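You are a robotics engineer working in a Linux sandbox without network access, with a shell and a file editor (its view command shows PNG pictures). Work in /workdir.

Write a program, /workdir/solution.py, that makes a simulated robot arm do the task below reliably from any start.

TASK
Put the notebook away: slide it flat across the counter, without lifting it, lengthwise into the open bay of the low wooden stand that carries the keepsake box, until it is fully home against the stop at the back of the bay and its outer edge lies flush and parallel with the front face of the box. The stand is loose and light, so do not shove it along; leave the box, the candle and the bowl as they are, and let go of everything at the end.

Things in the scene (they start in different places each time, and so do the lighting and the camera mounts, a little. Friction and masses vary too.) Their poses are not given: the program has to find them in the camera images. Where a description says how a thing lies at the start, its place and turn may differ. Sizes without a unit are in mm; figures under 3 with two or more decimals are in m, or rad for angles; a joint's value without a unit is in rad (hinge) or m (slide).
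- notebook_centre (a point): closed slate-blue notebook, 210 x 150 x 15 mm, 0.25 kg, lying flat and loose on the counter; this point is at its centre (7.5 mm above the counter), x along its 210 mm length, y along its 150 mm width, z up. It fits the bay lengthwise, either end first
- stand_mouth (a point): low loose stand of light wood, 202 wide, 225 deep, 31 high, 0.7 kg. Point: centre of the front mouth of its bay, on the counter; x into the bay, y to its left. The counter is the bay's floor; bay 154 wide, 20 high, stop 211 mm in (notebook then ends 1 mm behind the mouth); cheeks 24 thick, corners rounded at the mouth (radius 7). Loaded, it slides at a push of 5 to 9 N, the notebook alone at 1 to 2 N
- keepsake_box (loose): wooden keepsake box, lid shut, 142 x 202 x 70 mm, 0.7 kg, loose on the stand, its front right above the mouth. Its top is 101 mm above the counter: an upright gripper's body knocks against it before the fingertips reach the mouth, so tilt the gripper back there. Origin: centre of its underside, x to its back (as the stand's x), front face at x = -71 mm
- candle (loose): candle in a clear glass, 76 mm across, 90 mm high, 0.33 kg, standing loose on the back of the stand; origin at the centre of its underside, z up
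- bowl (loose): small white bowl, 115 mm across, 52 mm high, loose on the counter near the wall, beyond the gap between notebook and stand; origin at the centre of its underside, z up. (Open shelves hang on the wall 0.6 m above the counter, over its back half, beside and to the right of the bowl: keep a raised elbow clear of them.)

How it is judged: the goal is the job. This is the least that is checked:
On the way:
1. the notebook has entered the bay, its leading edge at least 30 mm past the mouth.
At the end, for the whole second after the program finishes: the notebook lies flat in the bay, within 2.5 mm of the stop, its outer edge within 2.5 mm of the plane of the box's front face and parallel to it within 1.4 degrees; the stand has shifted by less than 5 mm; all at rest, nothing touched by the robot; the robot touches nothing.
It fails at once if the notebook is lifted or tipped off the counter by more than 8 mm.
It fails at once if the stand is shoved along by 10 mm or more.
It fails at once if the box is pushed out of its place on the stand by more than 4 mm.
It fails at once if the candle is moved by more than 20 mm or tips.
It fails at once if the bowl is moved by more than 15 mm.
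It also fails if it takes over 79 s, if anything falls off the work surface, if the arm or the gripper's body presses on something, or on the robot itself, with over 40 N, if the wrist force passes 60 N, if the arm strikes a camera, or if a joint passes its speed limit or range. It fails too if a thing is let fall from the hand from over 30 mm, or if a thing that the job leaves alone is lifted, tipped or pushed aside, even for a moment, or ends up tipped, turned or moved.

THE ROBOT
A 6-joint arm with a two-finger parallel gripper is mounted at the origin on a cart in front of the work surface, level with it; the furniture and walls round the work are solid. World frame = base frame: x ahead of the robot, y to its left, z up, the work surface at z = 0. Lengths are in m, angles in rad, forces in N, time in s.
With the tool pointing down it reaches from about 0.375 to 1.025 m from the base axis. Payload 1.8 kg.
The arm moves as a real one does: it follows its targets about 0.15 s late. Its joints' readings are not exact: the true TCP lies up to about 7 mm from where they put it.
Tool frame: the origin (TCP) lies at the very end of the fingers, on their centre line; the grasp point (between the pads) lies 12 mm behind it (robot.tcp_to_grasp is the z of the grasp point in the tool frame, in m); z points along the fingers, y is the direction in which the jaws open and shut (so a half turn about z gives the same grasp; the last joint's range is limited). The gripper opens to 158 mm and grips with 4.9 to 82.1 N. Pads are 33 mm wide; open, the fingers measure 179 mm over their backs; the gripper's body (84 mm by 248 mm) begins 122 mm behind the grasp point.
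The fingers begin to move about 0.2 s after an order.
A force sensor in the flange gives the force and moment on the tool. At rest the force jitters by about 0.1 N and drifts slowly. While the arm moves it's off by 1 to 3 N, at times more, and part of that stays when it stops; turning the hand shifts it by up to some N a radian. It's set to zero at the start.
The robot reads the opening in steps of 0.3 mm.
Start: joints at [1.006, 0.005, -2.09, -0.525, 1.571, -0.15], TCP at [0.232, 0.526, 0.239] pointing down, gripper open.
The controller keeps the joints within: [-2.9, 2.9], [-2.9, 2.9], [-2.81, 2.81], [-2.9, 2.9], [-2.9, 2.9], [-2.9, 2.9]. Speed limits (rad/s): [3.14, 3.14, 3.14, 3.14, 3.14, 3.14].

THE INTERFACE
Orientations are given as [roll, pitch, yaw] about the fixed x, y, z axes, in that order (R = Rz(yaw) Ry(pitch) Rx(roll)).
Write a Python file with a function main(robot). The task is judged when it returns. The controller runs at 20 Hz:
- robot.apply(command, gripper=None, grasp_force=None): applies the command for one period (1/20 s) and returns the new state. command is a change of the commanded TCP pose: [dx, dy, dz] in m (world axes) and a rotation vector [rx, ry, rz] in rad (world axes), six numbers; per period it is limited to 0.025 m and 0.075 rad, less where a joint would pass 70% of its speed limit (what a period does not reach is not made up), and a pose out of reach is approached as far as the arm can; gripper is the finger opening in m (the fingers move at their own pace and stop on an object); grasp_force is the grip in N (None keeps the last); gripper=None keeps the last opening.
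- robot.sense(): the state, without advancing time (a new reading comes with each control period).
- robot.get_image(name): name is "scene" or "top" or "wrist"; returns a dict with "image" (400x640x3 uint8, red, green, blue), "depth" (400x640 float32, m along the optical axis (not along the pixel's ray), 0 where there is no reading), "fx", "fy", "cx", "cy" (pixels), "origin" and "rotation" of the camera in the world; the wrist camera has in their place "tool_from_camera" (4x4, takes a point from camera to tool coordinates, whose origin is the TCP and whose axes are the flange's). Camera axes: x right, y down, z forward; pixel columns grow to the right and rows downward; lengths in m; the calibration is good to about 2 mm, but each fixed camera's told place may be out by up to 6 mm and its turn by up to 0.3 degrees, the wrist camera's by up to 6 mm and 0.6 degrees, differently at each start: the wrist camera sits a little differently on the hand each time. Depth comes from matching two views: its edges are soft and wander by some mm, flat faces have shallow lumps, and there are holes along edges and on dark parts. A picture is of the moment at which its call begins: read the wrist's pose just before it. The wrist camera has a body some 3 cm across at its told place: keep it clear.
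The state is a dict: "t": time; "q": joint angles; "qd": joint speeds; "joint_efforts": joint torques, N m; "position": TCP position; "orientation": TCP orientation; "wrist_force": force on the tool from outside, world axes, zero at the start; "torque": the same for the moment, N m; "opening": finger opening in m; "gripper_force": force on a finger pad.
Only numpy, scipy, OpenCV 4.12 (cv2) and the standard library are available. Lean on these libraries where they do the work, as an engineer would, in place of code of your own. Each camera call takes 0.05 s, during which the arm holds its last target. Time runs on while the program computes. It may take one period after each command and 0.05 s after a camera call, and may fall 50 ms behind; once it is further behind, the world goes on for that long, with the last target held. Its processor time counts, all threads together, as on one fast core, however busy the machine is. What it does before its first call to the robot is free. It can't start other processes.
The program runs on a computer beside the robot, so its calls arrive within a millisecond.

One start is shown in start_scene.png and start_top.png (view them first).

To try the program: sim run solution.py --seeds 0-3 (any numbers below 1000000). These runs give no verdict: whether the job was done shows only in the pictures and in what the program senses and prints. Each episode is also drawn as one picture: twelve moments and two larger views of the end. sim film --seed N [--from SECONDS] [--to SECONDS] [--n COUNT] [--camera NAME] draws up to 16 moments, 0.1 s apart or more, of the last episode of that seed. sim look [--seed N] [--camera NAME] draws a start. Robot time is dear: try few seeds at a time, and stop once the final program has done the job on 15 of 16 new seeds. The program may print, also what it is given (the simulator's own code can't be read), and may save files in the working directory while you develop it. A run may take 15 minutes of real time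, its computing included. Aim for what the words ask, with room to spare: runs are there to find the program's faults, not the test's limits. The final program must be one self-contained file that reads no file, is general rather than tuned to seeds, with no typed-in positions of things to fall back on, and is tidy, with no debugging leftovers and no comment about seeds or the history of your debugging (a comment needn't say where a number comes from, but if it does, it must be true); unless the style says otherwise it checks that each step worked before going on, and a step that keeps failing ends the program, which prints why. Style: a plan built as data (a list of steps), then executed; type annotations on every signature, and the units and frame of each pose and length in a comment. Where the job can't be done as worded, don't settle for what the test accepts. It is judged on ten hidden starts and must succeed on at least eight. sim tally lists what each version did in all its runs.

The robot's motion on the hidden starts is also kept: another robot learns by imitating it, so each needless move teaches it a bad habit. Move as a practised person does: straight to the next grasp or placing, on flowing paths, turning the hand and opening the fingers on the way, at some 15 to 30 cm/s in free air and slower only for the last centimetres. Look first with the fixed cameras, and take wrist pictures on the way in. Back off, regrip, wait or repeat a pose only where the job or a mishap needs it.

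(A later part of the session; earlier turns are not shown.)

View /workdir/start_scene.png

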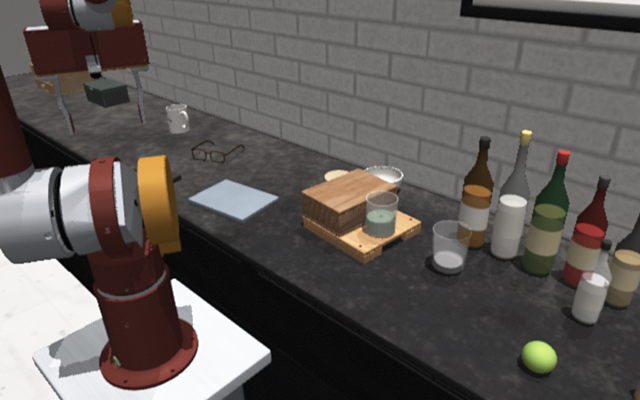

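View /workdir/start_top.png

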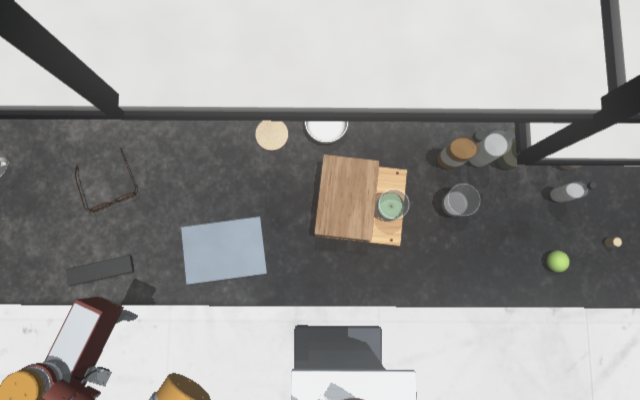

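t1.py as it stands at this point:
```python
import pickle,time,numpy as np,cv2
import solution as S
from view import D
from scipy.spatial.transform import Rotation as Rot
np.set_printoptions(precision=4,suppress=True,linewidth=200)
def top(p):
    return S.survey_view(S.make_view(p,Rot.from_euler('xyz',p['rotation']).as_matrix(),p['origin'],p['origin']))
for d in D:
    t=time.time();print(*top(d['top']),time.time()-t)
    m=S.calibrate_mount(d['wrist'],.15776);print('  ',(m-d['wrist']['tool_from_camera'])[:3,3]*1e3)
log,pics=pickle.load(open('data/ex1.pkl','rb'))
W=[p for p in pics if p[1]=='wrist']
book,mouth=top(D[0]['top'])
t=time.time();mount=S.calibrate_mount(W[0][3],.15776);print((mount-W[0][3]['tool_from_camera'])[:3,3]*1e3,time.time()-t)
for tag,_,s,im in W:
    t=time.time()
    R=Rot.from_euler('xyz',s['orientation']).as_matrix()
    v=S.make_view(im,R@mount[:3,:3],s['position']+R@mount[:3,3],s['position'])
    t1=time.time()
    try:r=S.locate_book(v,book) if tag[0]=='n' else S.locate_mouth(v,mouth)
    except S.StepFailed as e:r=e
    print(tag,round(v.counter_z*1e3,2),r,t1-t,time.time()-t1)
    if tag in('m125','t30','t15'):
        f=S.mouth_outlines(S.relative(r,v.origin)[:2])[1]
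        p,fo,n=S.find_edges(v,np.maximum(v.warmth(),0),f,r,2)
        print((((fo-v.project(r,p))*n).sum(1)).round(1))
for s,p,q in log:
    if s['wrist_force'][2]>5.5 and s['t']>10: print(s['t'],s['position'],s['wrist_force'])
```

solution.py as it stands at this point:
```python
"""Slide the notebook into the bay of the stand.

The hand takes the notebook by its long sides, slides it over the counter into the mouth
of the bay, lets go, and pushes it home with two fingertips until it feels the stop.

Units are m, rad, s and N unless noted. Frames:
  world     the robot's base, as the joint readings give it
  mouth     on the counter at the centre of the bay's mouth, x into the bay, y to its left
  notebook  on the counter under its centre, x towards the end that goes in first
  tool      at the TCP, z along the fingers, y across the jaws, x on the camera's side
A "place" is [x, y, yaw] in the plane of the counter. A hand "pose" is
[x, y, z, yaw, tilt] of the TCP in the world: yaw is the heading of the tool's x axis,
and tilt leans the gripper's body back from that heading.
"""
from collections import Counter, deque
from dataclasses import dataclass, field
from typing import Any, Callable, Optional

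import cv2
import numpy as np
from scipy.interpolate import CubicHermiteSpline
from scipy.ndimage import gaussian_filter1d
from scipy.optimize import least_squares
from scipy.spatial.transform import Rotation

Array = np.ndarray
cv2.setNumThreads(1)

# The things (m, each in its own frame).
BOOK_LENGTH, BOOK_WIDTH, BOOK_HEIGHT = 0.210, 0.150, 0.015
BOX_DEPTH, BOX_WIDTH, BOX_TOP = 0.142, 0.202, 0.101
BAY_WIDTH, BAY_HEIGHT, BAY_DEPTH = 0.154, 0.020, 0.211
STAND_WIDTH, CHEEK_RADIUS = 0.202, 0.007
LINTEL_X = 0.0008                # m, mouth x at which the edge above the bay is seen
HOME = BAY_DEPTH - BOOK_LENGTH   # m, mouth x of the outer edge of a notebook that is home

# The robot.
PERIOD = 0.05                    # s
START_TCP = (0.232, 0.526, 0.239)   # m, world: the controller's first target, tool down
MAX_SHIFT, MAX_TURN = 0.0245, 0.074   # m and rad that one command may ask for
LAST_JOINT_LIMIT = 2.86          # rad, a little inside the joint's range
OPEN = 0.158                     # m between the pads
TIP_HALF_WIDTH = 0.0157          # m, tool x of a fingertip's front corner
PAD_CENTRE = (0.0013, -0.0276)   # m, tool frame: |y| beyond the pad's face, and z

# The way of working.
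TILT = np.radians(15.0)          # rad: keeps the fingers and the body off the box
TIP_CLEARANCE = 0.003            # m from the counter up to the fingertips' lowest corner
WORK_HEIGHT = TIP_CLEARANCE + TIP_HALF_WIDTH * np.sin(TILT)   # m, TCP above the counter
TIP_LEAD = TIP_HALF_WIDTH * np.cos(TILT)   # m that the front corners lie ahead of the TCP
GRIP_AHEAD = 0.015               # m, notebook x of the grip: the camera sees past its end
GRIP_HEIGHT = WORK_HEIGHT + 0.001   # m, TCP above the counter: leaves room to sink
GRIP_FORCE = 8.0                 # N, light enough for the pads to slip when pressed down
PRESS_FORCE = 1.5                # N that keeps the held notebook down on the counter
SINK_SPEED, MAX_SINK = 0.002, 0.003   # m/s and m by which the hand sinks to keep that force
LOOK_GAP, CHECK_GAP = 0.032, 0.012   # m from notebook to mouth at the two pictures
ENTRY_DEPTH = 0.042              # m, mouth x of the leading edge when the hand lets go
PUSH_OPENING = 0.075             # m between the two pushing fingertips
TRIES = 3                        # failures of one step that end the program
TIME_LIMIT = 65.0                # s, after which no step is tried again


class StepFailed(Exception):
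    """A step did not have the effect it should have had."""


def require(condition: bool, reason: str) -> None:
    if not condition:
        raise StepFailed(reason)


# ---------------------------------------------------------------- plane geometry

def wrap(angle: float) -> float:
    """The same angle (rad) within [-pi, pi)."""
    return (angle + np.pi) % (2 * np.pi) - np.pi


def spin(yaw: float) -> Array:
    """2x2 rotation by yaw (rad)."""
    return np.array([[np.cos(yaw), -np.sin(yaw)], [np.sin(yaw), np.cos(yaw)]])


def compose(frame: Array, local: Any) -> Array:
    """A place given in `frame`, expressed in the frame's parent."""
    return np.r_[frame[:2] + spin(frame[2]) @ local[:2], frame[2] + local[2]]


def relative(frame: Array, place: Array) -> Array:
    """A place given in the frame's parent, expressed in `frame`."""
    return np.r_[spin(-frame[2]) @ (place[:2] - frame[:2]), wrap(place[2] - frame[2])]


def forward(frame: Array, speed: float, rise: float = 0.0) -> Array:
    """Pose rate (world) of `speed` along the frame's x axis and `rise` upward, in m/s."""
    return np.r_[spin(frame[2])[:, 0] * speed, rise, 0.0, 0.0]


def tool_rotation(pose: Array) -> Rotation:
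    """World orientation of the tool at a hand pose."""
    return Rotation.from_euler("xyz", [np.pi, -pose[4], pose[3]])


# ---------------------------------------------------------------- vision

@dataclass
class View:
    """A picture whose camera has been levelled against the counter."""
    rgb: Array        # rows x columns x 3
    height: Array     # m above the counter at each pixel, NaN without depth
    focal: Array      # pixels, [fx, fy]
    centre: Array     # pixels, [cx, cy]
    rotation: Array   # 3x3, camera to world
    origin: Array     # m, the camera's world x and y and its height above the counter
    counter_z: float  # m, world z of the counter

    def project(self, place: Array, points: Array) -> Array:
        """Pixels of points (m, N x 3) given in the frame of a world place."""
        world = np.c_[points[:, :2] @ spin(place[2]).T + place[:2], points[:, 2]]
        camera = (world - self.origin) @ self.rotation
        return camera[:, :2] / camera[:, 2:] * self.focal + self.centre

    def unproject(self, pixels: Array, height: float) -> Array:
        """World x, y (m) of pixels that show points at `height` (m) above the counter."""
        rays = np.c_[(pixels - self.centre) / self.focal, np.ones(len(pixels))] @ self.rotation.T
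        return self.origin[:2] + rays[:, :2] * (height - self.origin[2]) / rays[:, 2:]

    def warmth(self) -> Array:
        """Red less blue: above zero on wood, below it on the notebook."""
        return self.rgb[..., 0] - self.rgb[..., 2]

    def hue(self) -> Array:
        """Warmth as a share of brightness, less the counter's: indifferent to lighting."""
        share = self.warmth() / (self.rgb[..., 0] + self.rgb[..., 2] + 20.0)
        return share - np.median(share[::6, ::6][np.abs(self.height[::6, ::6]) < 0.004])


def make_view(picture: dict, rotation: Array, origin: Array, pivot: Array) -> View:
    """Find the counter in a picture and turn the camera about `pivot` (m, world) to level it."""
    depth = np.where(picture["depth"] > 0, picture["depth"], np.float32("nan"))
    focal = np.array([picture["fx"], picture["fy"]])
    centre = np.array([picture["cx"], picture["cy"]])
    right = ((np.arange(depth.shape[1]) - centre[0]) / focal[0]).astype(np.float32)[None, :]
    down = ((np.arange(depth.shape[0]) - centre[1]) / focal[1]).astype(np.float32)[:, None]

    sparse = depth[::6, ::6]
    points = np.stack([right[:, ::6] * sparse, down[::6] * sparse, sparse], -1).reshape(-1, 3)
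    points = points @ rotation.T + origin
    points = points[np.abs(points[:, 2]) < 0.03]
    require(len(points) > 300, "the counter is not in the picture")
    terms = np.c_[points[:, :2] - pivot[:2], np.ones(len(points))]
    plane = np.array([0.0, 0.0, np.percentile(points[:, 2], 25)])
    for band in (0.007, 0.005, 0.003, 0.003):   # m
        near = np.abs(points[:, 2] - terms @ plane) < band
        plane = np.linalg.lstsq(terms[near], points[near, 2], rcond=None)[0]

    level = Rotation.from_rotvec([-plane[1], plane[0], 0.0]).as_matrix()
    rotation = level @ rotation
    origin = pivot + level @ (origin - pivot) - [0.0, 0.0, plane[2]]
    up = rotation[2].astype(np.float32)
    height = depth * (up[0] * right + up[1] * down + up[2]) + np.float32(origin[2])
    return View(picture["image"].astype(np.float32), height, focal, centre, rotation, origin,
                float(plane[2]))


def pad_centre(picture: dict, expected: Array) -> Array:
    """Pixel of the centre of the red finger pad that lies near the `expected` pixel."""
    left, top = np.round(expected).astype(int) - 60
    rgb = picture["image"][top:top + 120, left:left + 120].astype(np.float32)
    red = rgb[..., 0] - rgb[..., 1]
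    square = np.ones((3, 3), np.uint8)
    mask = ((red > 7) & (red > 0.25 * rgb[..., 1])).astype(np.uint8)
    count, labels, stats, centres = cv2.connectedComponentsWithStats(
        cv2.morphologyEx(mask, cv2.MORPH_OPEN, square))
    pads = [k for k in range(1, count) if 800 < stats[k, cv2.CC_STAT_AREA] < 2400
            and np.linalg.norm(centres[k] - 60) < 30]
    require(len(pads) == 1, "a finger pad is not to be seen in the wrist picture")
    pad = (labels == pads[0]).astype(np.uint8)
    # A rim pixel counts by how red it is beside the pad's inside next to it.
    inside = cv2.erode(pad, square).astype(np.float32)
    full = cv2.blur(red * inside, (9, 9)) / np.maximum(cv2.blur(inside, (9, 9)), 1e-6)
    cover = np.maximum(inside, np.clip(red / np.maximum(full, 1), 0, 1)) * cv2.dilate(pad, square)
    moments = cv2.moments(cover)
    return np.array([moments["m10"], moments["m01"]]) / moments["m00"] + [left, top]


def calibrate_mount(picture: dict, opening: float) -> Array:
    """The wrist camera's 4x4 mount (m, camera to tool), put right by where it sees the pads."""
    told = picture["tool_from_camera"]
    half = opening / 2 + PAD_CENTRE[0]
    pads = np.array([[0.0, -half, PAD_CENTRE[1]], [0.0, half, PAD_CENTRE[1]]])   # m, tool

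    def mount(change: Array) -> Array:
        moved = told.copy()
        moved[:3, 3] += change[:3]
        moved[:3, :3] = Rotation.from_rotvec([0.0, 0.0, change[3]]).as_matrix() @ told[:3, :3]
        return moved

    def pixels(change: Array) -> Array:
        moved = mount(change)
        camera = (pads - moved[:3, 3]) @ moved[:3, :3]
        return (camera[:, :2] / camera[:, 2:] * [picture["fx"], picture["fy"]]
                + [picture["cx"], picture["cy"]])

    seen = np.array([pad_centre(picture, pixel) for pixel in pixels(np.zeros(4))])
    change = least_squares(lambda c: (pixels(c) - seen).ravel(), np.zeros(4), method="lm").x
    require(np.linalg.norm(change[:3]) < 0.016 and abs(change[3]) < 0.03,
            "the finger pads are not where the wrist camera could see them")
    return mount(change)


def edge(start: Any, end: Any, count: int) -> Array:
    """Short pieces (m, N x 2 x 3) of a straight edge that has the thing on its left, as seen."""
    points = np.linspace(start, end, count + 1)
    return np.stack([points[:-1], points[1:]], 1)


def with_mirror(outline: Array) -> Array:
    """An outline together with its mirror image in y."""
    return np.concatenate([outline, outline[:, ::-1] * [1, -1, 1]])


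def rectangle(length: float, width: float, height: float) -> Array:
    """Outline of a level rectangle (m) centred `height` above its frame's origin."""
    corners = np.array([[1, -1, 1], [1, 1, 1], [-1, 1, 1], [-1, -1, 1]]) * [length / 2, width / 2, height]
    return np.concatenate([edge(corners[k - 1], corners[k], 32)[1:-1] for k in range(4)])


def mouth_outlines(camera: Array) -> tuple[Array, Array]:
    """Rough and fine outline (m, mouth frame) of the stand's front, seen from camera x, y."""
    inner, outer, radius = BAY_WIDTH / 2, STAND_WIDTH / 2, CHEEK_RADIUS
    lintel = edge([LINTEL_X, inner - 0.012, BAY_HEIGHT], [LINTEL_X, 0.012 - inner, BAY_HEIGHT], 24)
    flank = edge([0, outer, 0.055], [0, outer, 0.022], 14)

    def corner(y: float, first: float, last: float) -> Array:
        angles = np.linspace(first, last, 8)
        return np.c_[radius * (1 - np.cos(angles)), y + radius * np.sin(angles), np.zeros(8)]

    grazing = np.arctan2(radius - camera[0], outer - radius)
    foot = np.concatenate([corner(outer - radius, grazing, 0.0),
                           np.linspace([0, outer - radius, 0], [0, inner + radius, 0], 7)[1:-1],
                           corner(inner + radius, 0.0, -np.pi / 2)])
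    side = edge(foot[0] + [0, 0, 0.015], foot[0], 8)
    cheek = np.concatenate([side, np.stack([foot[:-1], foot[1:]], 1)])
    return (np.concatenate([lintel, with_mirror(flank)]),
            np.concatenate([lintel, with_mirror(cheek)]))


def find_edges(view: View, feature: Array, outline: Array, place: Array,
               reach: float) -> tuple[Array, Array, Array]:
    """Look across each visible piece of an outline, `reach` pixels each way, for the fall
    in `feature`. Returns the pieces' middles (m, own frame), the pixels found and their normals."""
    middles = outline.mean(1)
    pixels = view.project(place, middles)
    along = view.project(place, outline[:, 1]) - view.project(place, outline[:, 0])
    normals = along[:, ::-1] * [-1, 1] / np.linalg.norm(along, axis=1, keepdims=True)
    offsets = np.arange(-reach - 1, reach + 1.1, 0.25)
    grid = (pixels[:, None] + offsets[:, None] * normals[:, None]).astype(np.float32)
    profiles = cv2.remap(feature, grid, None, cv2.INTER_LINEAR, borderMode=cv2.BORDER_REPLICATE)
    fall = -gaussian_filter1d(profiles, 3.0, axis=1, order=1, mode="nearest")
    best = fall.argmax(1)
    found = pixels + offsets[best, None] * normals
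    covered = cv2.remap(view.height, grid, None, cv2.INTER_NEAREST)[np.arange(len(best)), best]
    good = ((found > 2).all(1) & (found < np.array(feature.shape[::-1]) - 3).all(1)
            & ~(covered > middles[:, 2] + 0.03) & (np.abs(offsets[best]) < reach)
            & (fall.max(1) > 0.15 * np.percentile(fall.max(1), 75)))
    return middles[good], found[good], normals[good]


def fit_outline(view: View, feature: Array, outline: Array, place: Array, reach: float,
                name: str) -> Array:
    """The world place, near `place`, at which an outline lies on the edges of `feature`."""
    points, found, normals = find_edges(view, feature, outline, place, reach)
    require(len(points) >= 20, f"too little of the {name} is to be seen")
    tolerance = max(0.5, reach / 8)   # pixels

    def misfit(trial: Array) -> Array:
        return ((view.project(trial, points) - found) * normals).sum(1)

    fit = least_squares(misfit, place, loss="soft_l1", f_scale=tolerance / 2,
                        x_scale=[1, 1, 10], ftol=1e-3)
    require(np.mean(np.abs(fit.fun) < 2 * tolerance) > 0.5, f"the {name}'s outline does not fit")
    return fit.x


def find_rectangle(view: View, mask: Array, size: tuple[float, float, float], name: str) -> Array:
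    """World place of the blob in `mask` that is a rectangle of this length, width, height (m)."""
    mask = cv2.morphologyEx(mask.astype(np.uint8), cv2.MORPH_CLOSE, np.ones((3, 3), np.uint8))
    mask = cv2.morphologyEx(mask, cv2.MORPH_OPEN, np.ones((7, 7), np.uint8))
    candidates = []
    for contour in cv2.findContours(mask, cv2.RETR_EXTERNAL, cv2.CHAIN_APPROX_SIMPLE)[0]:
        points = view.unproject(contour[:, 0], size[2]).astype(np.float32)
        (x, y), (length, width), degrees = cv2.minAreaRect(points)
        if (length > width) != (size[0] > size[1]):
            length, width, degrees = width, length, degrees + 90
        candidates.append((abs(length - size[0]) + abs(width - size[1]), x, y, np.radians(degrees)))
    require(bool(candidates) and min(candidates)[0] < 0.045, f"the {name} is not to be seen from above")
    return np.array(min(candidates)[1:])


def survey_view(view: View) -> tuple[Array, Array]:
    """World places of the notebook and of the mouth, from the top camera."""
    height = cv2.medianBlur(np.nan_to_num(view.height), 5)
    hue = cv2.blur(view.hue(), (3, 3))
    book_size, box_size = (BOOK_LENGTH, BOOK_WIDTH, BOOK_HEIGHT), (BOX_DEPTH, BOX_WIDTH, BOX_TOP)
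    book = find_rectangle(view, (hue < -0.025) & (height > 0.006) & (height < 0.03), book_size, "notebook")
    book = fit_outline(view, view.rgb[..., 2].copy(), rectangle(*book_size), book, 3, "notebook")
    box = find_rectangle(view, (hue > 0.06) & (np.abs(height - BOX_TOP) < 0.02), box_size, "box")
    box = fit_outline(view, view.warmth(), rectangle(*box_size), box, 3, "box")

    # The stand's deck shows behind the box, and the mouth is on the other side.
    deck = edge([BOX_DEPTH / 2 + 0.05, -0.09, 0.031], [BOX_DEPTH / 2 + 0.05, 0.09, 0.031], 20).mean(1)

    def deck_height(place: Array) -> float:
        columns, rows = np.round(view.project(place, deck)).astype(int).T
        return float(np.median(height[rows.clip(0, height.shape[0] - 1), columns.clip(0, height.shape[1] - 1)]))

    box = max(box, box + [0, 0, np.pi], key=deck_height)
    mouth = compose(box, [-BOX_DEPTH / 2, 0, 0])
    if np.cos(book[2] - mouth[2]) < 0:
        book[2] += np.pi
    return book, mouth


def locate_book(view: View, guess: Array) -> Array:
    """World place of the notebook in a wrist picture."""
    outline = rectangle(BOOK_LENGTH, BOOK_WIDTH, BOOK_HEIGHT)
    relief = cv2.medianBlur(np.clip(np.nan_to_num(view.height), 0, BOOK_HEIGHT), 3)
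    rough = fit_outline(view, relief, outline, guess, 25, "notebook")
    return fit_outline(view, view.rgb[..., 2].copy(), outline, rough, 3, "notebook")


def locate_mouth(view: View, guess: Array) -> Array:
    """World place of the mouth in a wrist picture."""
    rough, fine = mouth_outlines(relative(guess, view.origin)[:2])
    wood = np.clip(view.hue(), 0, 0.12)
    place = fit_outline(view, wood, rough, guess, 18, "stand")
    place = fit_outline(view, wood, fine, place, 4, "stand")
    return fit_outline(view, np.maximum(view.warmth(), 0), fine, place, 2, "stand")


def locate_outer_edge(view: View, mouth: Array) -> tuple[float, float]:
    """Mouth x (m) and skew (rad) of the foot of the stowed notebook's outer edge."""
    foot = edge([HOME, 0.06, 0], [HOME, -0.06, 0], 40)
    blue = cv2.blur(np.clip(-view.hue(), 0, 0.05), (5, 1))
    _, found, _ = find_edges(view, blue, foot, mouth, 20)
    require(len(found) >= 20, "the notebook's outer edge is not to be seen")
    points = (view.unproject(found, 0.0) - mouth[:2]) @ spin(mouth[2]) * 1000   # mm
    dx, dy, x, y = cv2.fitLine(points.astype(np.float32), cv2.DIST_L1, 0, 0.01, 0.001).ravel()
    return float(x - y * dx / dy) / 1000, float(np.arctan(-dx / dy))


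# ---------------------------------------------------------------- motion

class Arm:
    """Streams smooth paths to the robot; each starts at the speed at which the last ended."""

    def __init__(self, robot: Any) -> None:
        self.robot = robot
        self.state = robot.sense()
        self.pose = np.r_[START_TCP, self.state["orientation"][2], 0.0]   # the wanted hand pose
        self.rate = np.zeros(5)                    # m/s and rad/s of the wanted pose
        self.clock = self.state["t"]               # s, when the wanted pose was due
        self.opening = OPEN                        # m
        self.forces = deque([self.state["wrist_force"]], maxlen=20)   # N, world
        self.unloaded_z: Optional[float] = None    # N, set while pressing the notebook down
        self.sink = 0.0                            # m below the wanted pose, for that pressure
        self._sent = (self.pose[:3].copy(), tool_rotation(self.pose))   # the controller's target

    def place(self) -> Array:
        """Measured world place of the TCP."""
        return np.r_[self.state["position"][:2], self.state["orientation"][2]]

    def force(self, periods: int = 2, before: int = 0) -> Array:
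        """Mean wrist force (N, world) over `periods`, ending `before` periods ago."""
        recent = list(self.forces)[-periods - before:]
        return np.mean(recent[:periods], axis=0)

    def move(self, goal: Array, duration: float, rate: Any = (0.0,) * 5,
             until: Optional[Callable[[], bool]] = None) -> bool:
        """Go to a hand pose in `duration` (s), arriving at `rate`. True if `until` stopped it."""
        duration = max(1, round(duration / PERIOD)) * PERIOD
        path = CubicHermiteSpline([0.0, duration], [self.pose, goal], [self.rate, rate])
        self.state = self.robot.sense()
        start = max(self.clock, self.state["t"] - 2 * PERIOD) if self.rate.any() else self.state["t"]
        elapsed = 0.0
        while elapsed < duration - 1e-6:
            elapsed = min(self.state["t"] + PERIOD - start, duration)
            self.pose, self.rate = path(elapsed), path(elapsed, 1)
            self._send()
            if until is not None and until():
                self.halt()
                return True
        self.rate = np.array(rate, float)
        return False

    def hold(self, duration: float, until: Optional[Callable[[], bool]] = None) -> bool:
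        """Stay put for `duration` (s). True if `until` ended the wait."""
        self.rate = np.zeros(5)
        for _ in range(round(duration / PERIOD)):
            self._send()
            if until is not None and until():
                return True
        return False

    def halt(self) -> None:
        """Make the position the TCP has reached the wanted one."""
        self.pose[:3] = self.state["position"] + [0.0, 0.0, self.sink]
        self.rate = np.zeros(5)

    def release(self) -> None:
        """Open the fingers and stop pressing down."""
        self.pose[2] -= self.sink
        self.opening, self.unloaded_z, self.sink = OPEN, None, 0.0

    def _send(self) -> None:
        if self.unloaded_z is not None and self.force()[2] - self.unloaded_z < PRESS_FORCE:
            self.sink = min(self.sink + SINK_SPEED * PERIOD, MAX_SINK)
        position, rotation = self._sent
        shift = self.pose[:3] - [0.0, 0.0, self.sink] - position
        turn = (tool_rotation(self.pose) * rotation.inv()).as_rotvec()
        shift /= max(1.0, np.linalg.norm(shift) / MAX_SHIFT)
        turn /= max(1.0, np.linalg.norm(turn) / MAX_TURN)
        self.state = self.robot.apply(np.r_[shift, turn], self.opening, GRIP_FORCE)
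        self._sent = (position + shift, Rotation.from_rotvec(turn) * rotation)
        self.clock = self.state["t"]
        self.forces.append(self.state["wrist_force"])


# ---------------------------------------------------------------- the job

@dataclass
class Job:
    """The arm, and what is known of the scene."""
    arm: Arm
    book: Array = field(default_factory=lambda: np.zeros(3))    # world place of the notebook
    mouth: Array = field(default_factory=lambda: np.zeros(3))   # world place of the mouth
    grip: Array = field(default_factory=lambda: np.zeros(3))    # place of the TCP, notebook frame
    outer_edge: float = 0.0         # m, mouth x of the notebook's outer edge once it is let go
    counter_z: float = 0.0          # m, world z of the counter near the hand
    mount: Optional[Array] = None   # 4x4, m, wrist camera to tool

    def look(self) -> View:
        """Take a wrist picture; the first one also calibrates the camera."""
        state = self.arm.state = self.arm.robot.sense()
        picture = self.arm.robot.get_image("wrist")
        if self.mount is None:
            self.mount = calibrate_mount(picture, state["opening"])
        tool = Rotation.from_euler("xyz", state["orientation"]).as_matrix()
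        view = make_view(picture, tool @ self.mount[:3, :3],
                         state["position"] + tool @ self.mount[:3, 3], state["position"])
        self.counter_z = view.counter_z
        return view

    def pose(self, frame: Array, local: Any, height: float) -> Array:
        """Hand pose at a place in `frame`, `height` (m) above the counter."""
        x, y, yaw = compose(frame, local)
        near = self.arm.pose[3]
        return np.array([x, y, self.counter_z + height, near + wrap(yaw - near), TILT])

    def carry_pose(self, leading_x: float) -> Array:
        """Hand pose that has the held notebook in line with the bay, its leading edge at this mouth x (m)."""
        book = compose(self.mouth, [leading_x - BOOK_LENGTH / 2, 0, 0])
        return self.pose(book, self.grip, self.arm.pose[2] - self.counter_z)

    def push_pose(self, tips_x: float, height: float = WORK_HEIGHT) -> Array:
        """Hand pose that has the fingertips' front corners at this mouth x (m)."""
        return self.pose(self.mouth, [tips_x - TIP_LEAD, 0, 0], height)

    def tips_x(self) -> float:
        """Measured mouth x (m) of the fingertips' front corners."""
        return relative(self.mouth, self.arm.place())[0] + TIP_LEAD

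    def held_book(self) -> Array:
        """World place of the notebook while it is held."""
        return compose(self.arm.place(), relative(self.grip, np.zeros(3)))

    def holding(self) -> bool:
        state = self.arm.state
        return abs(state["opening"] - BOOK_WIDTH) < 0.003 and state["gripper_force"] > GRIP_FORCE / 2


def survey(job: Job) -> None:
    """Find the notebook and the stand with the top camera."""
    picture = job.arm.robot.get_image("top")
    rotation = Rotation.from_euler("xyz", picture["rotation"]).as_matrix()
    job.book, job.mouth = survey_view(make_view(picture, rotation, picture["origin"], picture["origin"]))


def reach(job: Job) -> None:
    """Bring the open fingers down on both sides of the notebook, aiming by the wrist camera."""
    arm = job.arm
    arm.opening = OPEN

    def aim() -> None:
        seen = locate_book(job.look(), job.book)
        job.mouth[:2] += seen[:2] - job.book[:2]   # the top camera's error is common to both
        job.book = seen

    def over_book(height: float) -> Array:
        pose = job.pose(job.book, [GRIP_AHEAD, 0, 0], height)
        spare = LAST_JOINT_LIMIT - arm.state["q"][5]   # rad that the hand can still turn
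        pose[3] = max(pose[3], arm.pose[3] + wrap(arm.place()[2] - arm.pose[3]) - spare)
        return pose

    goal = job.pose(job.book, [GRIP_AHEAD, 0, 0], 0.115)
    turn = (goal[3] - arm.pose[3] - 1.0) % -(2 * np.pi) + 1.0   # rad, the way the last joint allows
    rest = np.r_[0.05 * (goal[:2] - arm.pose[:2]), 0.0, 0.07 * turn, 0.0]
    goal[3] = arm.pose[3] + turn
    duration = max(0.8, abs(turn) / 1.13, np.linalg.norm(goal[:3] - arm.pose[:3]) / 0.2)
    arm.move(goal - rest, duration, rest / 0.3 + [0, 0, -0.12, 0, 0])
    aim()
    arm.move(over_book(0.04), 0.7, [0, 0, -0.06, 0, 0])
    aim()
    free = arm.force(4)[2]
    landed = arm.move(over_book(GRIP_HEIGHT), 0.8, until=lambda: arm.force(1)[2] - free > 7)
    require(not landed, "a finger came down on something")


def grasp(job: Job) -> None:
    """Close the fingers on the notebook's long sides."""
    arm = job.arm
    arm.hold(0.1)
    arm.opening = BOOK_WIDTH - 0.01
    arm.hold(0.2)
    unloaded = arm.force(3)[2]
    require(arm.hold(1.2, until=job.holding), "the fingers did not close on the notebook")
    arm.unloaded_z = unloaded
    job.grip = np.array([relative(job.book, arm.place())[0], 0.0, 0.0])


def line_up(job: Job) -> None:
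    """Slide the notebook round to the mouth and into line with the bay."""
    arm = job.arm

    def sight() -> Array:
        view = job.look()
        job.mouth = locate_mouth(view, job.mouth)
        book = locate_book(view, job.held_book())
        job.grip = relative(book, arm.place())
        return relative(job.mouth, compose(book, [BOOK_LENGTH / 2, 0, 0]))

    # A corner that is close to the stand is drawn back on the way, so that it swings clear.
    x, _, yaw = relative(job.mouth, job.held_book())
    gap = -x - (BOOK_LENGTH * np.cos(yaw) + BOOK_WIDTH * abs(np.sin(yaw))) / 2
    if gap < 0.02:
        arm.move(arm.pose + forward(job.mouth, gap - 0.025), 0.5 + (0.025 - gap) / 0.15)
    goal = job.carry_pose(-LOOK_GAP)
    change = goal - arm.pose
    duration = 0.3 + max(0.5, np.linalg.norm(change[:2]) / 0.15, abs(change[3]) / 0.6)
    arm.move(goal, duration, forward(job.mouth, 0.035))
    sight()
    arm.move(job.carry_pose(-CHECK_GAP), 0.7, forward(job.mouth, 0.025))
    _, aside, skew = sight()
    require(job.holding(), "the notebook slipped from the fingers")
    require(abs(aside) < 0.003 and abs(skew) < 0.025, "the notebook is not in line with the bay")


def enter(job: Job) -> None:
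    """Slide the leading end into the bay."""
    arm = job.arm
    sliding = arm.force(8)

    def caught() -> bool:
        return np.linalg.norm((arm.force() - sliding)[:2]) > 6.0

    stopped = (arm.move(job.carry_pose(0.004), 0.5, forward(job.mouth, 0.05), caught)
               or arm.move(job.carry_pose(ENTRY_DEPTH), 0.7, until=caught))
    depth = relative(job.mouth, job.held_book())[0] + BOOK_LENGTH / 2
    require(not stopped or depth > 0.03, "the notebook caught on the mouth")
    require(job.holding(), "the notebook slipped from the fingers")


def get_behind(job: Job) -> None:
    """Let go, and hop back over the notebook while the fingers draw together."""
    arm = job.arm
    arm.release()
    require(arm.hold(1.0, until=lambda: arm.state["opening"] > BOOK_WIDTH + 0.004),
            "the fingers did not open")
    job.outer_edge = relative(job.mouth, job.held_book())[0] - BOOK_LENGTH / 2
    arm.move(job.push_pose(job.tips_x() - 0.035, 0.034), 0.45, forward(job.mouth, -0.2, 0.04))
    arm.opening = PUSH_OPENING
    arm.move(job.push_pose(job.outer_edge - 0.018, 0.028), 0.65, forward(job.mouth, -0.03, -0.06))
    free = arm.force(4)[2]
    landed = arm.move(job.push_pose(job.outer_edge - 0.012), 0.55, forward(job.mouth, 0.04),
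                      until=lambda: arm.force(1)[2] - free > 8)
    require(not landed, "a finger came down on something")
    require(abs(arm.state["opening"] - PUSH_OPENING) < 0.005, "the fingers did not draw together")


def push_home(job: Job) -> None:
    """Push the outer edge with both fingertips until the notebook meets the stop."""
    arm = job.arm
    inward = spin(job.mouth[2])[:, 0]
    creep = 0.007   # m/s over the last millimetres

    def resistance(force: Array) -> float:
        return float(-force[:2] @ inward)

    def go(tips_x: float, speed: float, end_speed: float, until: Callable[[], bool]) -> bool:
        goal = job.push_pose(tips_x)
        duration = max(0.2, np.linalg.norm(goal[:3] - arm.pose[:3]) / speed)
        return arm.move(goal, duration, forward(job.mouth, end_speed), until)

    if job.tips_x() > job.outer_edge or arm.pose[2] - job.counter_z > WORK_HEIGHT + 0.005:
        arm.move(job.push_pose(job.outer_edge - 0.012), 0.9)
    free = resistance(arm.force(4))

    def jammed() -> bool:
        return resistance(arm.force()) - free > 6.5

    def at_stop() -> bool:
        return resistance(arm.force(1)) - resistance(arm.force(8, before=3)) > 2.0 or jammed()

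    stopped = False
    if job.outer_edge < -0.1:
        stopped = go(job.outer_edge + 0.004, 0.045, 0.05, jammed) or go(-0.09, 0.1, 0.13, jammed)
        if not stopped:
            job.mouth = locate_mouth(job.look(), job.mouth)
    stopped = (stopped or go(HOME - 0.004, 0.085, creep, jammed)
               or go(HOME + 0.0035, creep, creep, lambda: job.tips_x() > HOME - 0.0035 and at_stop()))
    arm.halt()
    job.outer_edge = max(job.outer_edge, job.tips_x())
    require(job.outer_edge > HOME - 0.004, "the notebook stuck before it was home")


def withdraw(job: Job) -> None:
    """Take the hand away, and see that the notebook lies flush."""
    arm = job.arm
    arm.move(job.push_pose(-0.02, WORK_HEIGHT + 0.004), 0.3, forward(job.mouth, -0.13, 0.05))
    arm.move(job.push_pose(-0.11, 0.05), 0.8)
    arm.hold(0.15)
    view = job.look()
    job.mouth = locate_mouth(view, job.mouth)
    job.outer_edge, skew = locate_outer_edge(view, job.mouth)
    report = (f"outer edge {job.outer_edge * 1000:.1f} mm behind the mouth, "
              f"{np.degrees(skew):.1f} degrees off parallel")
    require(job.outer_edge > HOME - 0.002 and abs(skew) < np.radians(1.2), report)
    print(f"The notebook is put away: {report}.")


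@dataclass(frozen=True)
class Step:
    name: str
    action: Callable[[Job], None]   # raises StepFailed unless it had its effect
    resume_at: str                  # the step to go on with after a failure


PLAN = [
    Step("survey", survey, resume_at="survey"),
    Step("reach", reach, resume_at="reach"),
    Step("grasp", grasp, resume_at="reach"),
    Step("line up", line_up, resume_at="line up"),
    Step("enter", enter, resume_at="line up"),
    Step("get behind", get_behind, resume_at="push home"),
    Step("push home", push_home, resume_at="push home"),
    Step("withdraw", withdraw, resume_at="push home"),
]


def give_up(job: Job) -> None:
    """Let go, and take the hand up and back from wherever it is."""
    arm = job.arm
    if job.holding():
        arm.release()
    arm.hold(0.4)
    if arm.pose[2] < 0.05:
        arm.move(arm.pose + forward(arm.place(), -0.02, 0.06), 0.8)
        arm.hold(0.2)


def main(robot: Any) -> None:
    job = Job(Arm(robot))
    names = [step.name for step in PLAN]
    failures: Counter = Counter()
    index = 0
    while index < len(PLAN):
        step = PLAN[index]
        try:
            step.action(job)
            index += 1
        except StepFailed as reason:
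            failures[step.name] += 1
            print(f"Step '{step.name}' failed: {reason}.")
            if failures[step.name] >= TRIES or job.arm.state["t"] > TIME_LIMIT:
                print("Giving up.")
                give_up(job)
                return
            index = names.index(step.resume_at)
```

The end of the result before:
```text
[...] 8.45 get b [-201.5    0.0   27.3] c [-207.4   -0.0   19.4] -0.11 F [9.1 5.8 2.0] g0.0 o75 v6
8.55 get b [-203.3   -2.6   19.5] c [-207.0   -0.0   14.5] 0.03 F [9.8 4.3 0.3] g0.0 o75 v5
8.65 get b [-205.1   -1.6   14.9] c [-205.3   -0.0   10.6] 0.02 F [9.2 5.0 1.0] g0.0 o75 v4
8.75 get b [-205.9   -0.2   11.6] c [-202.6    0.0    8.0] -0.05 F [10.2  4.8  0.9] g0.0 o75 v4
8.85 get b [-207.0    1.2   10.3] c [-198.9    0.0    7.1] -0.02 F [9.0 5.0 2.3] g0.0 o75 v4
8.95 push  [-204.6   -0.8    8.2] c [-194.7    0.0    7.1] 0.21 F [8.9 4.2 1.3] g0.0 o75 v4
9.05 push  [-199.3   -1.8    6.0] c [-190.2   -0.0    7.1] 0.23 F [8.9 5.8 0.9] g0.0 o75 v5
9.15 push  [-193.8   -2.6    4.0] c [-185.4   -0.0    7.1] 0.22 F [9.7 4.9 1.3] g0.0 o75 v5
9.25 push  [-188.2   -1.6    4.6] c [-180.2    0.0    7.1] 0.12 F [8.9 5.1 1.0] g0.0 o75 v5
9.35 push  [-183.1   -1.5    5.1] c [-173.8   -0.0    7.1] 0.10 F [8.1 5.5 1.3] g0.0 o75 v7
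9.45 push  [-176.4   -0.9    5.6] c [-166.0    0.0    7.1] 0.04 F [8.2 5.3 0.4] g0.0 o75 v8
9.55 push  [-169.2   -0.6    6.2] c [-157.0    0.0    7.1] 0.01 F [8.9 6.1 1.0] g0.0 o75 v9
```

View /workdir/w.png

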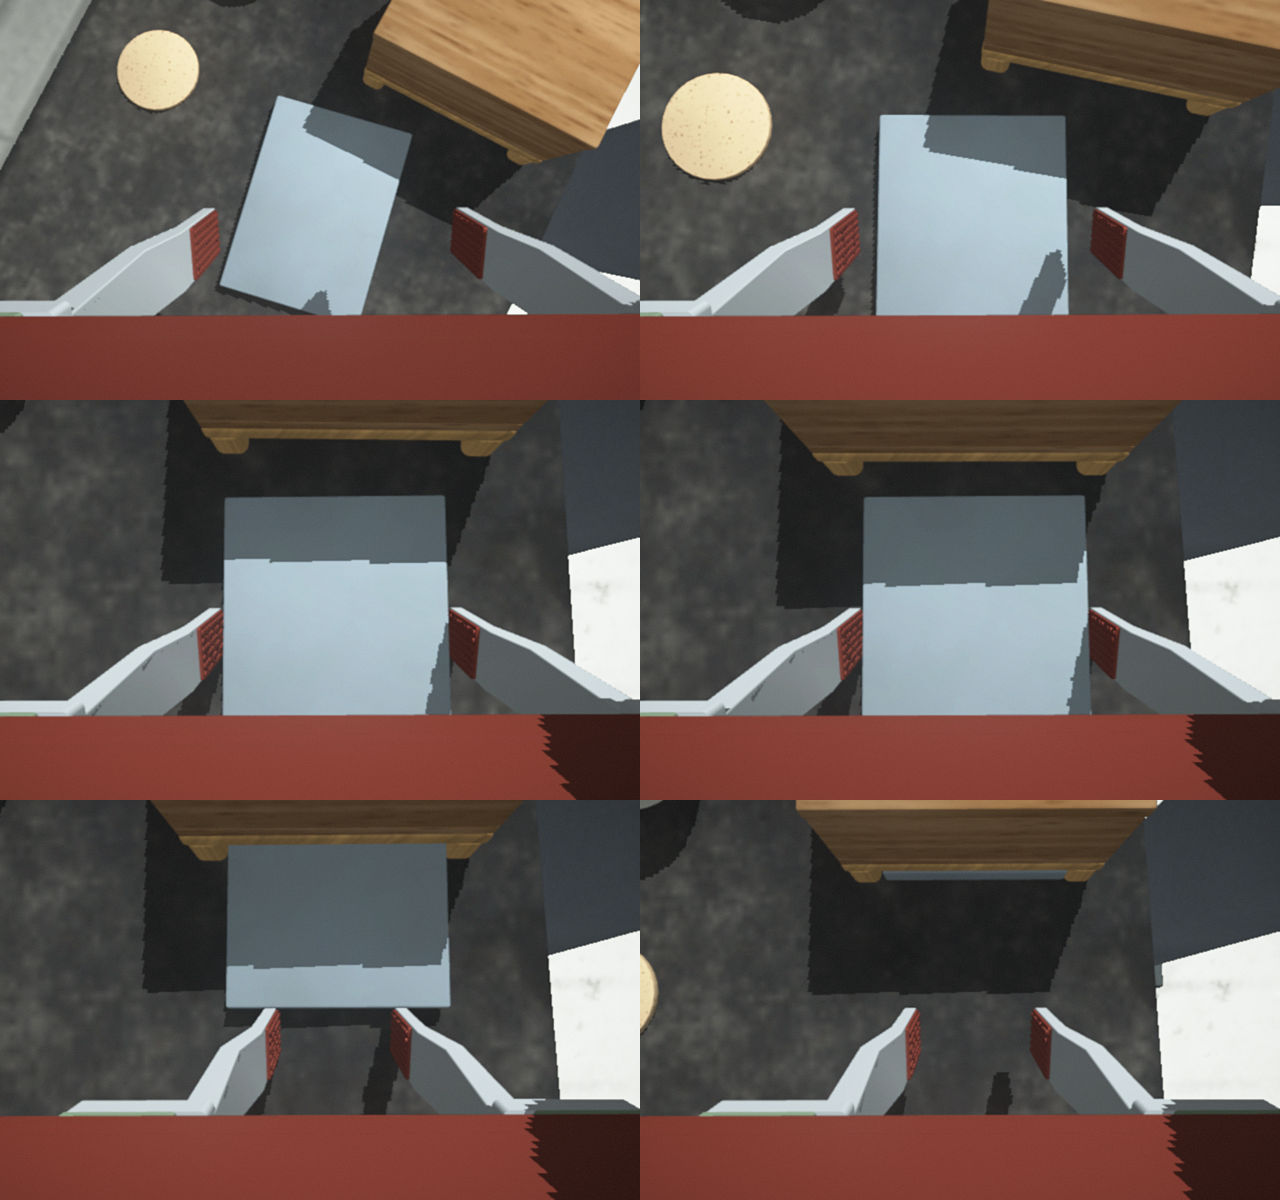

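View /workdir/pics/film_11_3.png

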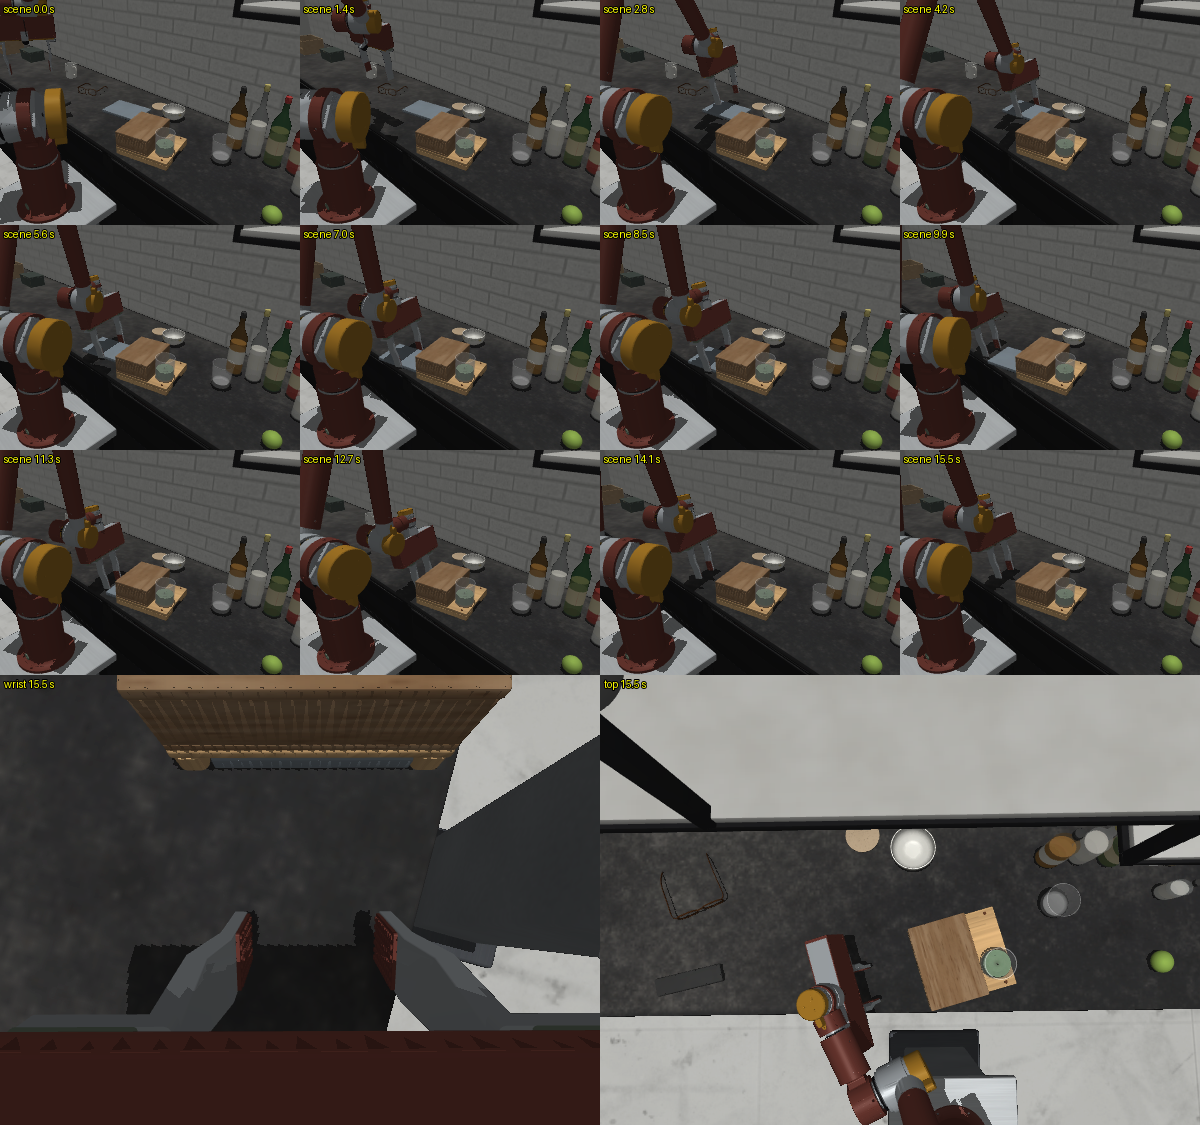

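```bash
cd /workdir; python3 - <<'E'
s=open('solution.py').read()
def rep(a,b):
    global s
    assert s.count(a)==1,a
    s=s.replace(a,b)
rep('''    """A step did not have the effect it should have had."""


def require(condition: bool, reason: str) -> None:
    if not condition:
        raise StepFailed(reason)
''','''    """A step did not have the effect it should have had."""

    def __init__(self, reason: str, resume_at: Optional[str] = None) -> None:
        super().__init__(reason)
        self.resume_at = resume_at   # the step to go on with, if not the plan's choice


def require(condition: bool, reason: str) -> None:
    if not condition:
        raise StepFailed(reason)
''')
rep('''    red = rgb[..., 0] - rgb[..., 1]
''','''    red = rgb[..., 0] - rgb[..., 1] - np.maximum(rgb[..., 1] - rgb[..., 2], 0)   # about 0 on wood
''')
rep("(red > 7) & (red > 0.25 * rgb[..., 1])","(red > 6) & (red > 0.2 * rgb[..., 1])")
rep('''        self._sent = (self.pose[:3]''','''        self.across: Optional[Array] = None        # world x, y direction in which to steer
        self._steer = 0.0                          # m, summed tracking error in that direction
        self._underway = deque([self.pose[:2]], maxlen=LAG_PERIODS)   # m, world: recent targets
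        self._sent = (self.pose[:3]''')
rep('''        """Open the fingers and stop pressing down."""
        self.pose[2] -= self.sink
        self.opening, self.unloaded_z, self.sink = OPEN, None, 0.0
''','''        """Open the fingers, and stop pressing down and steering."""
        self.pose[2] -= self.sink
        self.opening, self.unloaded_z, self.sink = OPEN, None, 0.0
        self.across, self._steer = None, 0.0

    def _correction(self) -> Array:
        """Offset (m, world) that keeps the notebook down and the hand on its line despite friction."""
        if self.unloaded_z is not None and self.force()[2] - self.unloaded_z < PRESS_FORCE:
            self.sink = min(self.sink + SINK_SPEED * PERIOD, MAX_SINK)
        sideways = np.zeros(2)
        if self.across is not None:
            error = (self._underway[0] - self.state["position"][:2]) @ self.across
            self._steer = float(np.clip(self._steer + 0.16 * error, -0.005, 0.005))
            sideways = (self._steer + 0.4 * error) * self.across
        return np.r_[sideways, -self.sink]
''')
rep('''        if self.unloaded_z is not None and self.force()[2] - self.unloaded_z < PRESS_FORCE:
            self.sink = min(self.sink + SINK_SPEED * PERIOD, MAX_SINK)
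        position, rotation = self._sent
        shift = self.pose[:3] - [0.0, 0.0, self.sink] - position
''','''        position, rotation = self._sent
        shift = self.pose[:3] + self._correction() - position
''')
rep('''        self.clock = self.state["t"]
        self.forces''','''        self._underway.append(self.pose[:2].copy())
        self.clock = self.state["t"]
        self.forces''')
rep("START_TCP =","LAG_PERIODS = 4                  # the arm is at the oldest of this many latest targets\nSTART_TCP =")
rep("GRIP_FORCE = 8.0 ","GRIP_FORCE = 6.5 ")
rep('''        seen = locate_book(job.look(), job.book)
        job.mouth[:2] += seen[:2] - job.book[:2]   # the top camera's error is common to both
        job.book = seen
''','''        first = job.mount is None
        seen = locate_book(job.look(), job.book)
        if first:   # the top camera's error is common to notebook and stand
            job.mouth[:2] += seen[:2] - job.book[:2]
        job.book = seen
''')
rep("    arm.hold(0.1)\n    arm.opening = BOOK","    arm.opening = BOOK")
rep("    arm = job.arm\n    arm.opening = OPEN\n","    arm = job.arm\n    arm.release()\n")
rep('''state["gripper_force"] > GRIP_FORCE / 2
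''','''state["gripper_force"] > GRIP_FORCE / 3

    def require_held(self) -> None:
        if not self.holding():
            self.book = self.held_book()
            raise StepFailed("the notebook slipped from the fingers", resume_at="reach")
''')
s=s.replace('''    require(job.holding(), "the notebook slipped from the fingers")''',"    job.require_held()")
rep('''    sight()
    arm.move''','''    sight()
    arm.across = spin(job.mouth[2])[:, 1]
    arm.move''')
rep("abs(aside) < 0.003","abs(aside) < 0.004")
rep('''def get_behind(job: Job) -> None:
    """Let go, and hop back over the notebook while the fingers draw together."""
''','''def let_go(job: Job) -> None:
    """Open the fingers."""
''')
rep('''    job.outer_edge = relative(job.mouth, job.held_book())[0] - BOOK_LENGTH / 2
''','''    job.outer_edge = relative(job.mouth, job.held_book())[0] - BOOK_LENGTH / 2


def get_behind(job: Job) -> None:
    """Hop back over the notebook while the fingers draw together."""
    arm = job.arm
''')
rep('''    landed = arm.move(job.push_pose(job.outer_edge - 0.012), 0.55, forward(job.mouth, 0.04),
                      until=lambda: arm.force(1)[2] - free > 8)''','''    landed = arm.move(job.push_pose(job.outer_edge - 0.012, GRIP_HEIGHT), 0.55,
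                      forward(job.mouth, 0.04), until=lambda: arm.force(1)[2] - free > 8)''')
rep('''    Step("get behind", get_behind, resume_at="push home"),''','''    Step("let go", let_go, resume_at="let go"),
    Step("get behind", get_behind, resume_at="get behind"),''')
rep("job.tips_x() > job.outer_edge or","job.tips_x() > job.outer_edge - 0.005 or")
rep("job.tips_x() > HOME - 0.0035 and","job.tips_x() > HOME - 0.002 and")
rep("job.outer_edge > HOME - 0.002 and abs","job.outer_edge > HOME - 0.0015 and abs")
rep("names.index(step.resume_at)","names.index(reason.resume_at or step.resume_at)")
open('solution.py','w').write(s)
E
python3 t1.py | head -14
cat > sm.py <<'E'
import pickle,sys,numpy as np,cv2
import solution as S
from scipy.spatial.transform import Rotation as Rot
np.set_printoptions(precision=1,suppress=True,linewidth=200,floatmode='fixed')
for h in sys.argv[1:]:
    log,pics,mount=pickle.load(open(f'data/r_{h}.pkl','rb'))
    M=log[-1][5]
    def rel(l): return S.relative(M,np.r_[l[1]['position'][:2],l[1]['orientation'][2]])
    held=[l for l in log if l[0] in('line up','enter')]
    y=[rel(l)[1]*1e3 for l in held if rel(l)[0]>-.122 and abs(rel(l)[1])<.01]
    f0=np.mean([l[1]['wrist_force'][2] for l in log if l[0]=='grasp'][:4])
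    fz=np.array([l[1]['wrist_force'][2]-f0 for l in held])
    z=[(l[1]['position'][2]-l[6])*1e3 for l in log if l[0]=='push home']
    print(h,'y',np.array(y[::3]),'\n   fz',fz[::5],'sink',round(held[-1][4]*1e3,1),'pushz',round(min(z),1),round(max(z),1),'mount',(mount-pics[1][3]['tool_from_camera'])[:3,3]*1e3)
E
cat solution.py wrap.txt > dev.py; sim run dev.py --seeds 3,20,11,14 | tee out.txt | grep -v -e survey -e grasp -e 'let go' -e 'get be'; python3 sm.py $(grep file out.txt | awk '{print $2}')
```

```text
[0.5147 0.3702 4.994 ] [0.5476 0.0685 4.7299] 0.06066703796386719
   [ 3.763  -0.9609  1.8016]
[0.6038 0.3462 4.6959] [0.546  0.0771 5.1729] 0.03035759925842285
   [2.909  4.2143 1.2643]
[0.4637 0.3835 4.9591] [0.5856 0.064  4.5999] 0.032087087631225586
   [ 4.3797 -1.8483 -0.308 ]
[0.5979 0.2994 4.9298] [0.4182 0.0806 4.9835] 0.03398847579956055
   [0.3884 0.1528 2.8105]
[0.5014 0.2911 4.9059] [0.5407 0.1455 4.8125] 0.03310346603393555
   [-0.5735  0.6979 -3.7827]
[0.5834 0.2941 4.7832] [0.4227 0.0209 4.8166] 0.03446531295776367
   [-3.9892 -1.9054 -1.4936]
[ 4.0896 -0.9697  1.2351] 0.004395961761474609
n120 -3.56 [0.5064 0.3713 4.993 ] 0.006411552429199219 0.017792224884033203
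seed 3: ran (15.45 s)
  peaks (forces smoothed over 0.04 s; joint_speed as a share of its limit): {'wrist_N': 12.12, 'joint_speed': 0.35}
  printed:
    3.85 reach: mouth [ 414.    81.4 4984.2] cz -2.9 grip [0. 0. 0.] edge 0.0 q6 1.80
    6.70 line up: mouth [ 412.7   79.2 4977.3] cz -1.5 grip [15.   0.7 -2.9] edge 0.0 q6 1.74
    7.90 enter: mouth [ 412.7   79.2 4977.3] cz -1.5 grip [15.   0.7 -2.9] edge 0.0 q6 1.61
    12.80 push home: mouth [ 412.7   78.9 4977.2] cz -1.6 grip [15.   0.7 -2.9] edge 0.7 q6 1.51
    The notebook is put away: outer edge 1.0 mm behind the mouth, 0.0 degrees off parallel.
    14.05 withdraw: mouth [ 412.8   79.  4977.8] cz -1.9 grip [15.   0.7 -2.9] edge 1.0 q6 1.77
    file 9fffda
seed 20: ran (14.45 s)
  peaks (forces smoothed over 0.04 s; joint_speed as a share of its limit): {'wrist_N': 10.85, 'joint_speed': 0.37}
  printed:
    3.80 reach: mouth [ 457.5  137.  4675.8] cz -3.9 grip [0. 0. 0.] edge 0.0 q6 1.86
    5.65 line up: mouth [ 455.5  135.8 4666.2] cz -3.2 grip [15.1  0.  -0.3] edge 0.0 q6 2.09
    6.85 enter: mouth [ 455.5  135.8 4666.2] cz -3.2 grip [15.1  0.  -0.3] edge 0.0 q6 1.99
    11.80 push home: mouth [ 455.4  135.5 4667.8] cz -3.3 grip [15.1  0.  -0.3] edge 0.8 q6 1.92
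    The notebook is put away: outer edge 1.2 mm behind the mouth, -0.0 degrees off parallel.
    13.05 withdraw: mouth [ 455.4  135.6 4667.8] cz -3.6 grip [15.1  0.  -0.3] edge 1.2 q6 2.11
    file 3368ac
seed 11: ran (14.75 s)
  peaks (forces smoothed over 0.04 s; joint_speed as a share of its limit): {'wrist_N': 11.19, 'joint_speed': 0.3}
  printed:
    3.95 reach: mouth [ 495.1   36.7 4419.2] cz -2.9 grip [0. 0. 0.] edge 0.0 q6 1.66
    6.10 line up: mouth [ 493.1   34.7 4416.7] cz -2.7 grip [ 16.4  -0.4 -12. ] edge 0.0 q6 2.11
    7.30 enter: mouth [ 493.1   34.7 4416.7] cz -2.7 grip [ 16.4  -0.4 -12. ] edge 0.0 q6 2.03
    12.10 push home: mouth [ 492.8   34.4 4418.2] cz -2.8 grip [ 16.4  -0.4 -12. ] edge 0.4 q6 1.95
    The notebook is put away: outer edge 0.8 mm behind the mouth, 0.4 degrees off parallel.
    13.35 withdraw: mouth [ 493.3   34.9 4416.6] cz -2.9 grip [ 16.4  -0.4 -12. ] edge 0.8 q6 2.13
    file b55b5f
seed 14: ran (14.95 s)
  peaks (forces smoothed over 0.04 s; joint_speed as a share of its limit): {'wrist_N': 12.98, 'joint_speed': 0.38}
  printed:
    3.75 reach: mouth [ 434.5  112.3 5135.9] cz -4.0 grip [0. 0. 0.] edge 0.0 q6 1.88
    6.30 line up: mouth [ 432.5  112.  5128. ] cz -2.6 grip [15.3  0.4 -2.1] edge 0.0 q6 1.64
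    7.50 enter: mouth [ 432.5  112.  5128. ] cz -2.6 grip [15.3  0.4 -2.1] edge 0.0 q6 1.51
    12.30 push home: mouth [ 432.6  111.8 5127.2] cz -2.7 grip [15.3  0.4 -2.1] edge 0.1 q6 1.42
    The notebook is put away: outer edge 1.4 mm behind the mouth, -0.1 degrees off parallel.
    13.55 withdraw: mouth [ 432.7  111.8 5128.3] cz -3.2 grip [15.3  0.4 -2.1] edge 1.4 q6 1.68
    file 33d86e
seed 3 drawn, picture: /workdir/pics/film_15_3.png
seed 11 drawn, picture: /workdir/pics/film_15_11.png
seed 14 drawn, picture: /workdir/pics/film_15_14.png
seed 20 drawn, picture: /workdir/pics/film_15_20.png
4 run
9fffda y [ 2.6  1.4  1.1  0.6  0.1 -0.5 -0.1  0.4  0.6  0.6  0.7] 
   fz [0.2 8.6 8.5 6.5 6.0 7.0 7.1 6.4 8.1 8.6 4.7 4.4 4.6 4.5 5.7] sink 0.4 pushz 6.5 9.8 mount [0.6 0.0 2.4]
3368ac y [ 1.3 -3.4 -3.1 -1.2 -0.4 -0.3 -0.0  0.2  0.3  0.4  0.5] 
   fz [-0.4  5.9  4.1  2.7  5.9  7.8  8.2  7.4  8.1  7.6  7.8] sink 0.4 pushz 4.2 10.4 mount [0.9 0.0 2.1]
b55b5f y [ 0.5 -0.5 -0.3 -0.1 -0.2 -0.0  0.3  0.5  0.3  0.1  0.1] 
   fz [ 0.3  4.8 10.1 10.4 10.6  4.0  4.2  3.4  0.9  1.4  2.4  3.3] sink 1.0 pushz 4.0 10.5 mount [ 5.1 -3.2 -2.0]
33d86e y [ 3.3  1.4  0.8  0.3 -0.5 -1.0 -0.6 -0.2  0.2  0.3  0.3] 
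   fz [0.3 4.8 8.3 6.9 6.9 6.7 5.8 6.9 7.3 4.5 5.0 6.7 8.3 9.4] sink 0.4 pushz 6.4 9.6 mount [ 3.1 -1.1  0.8]
```

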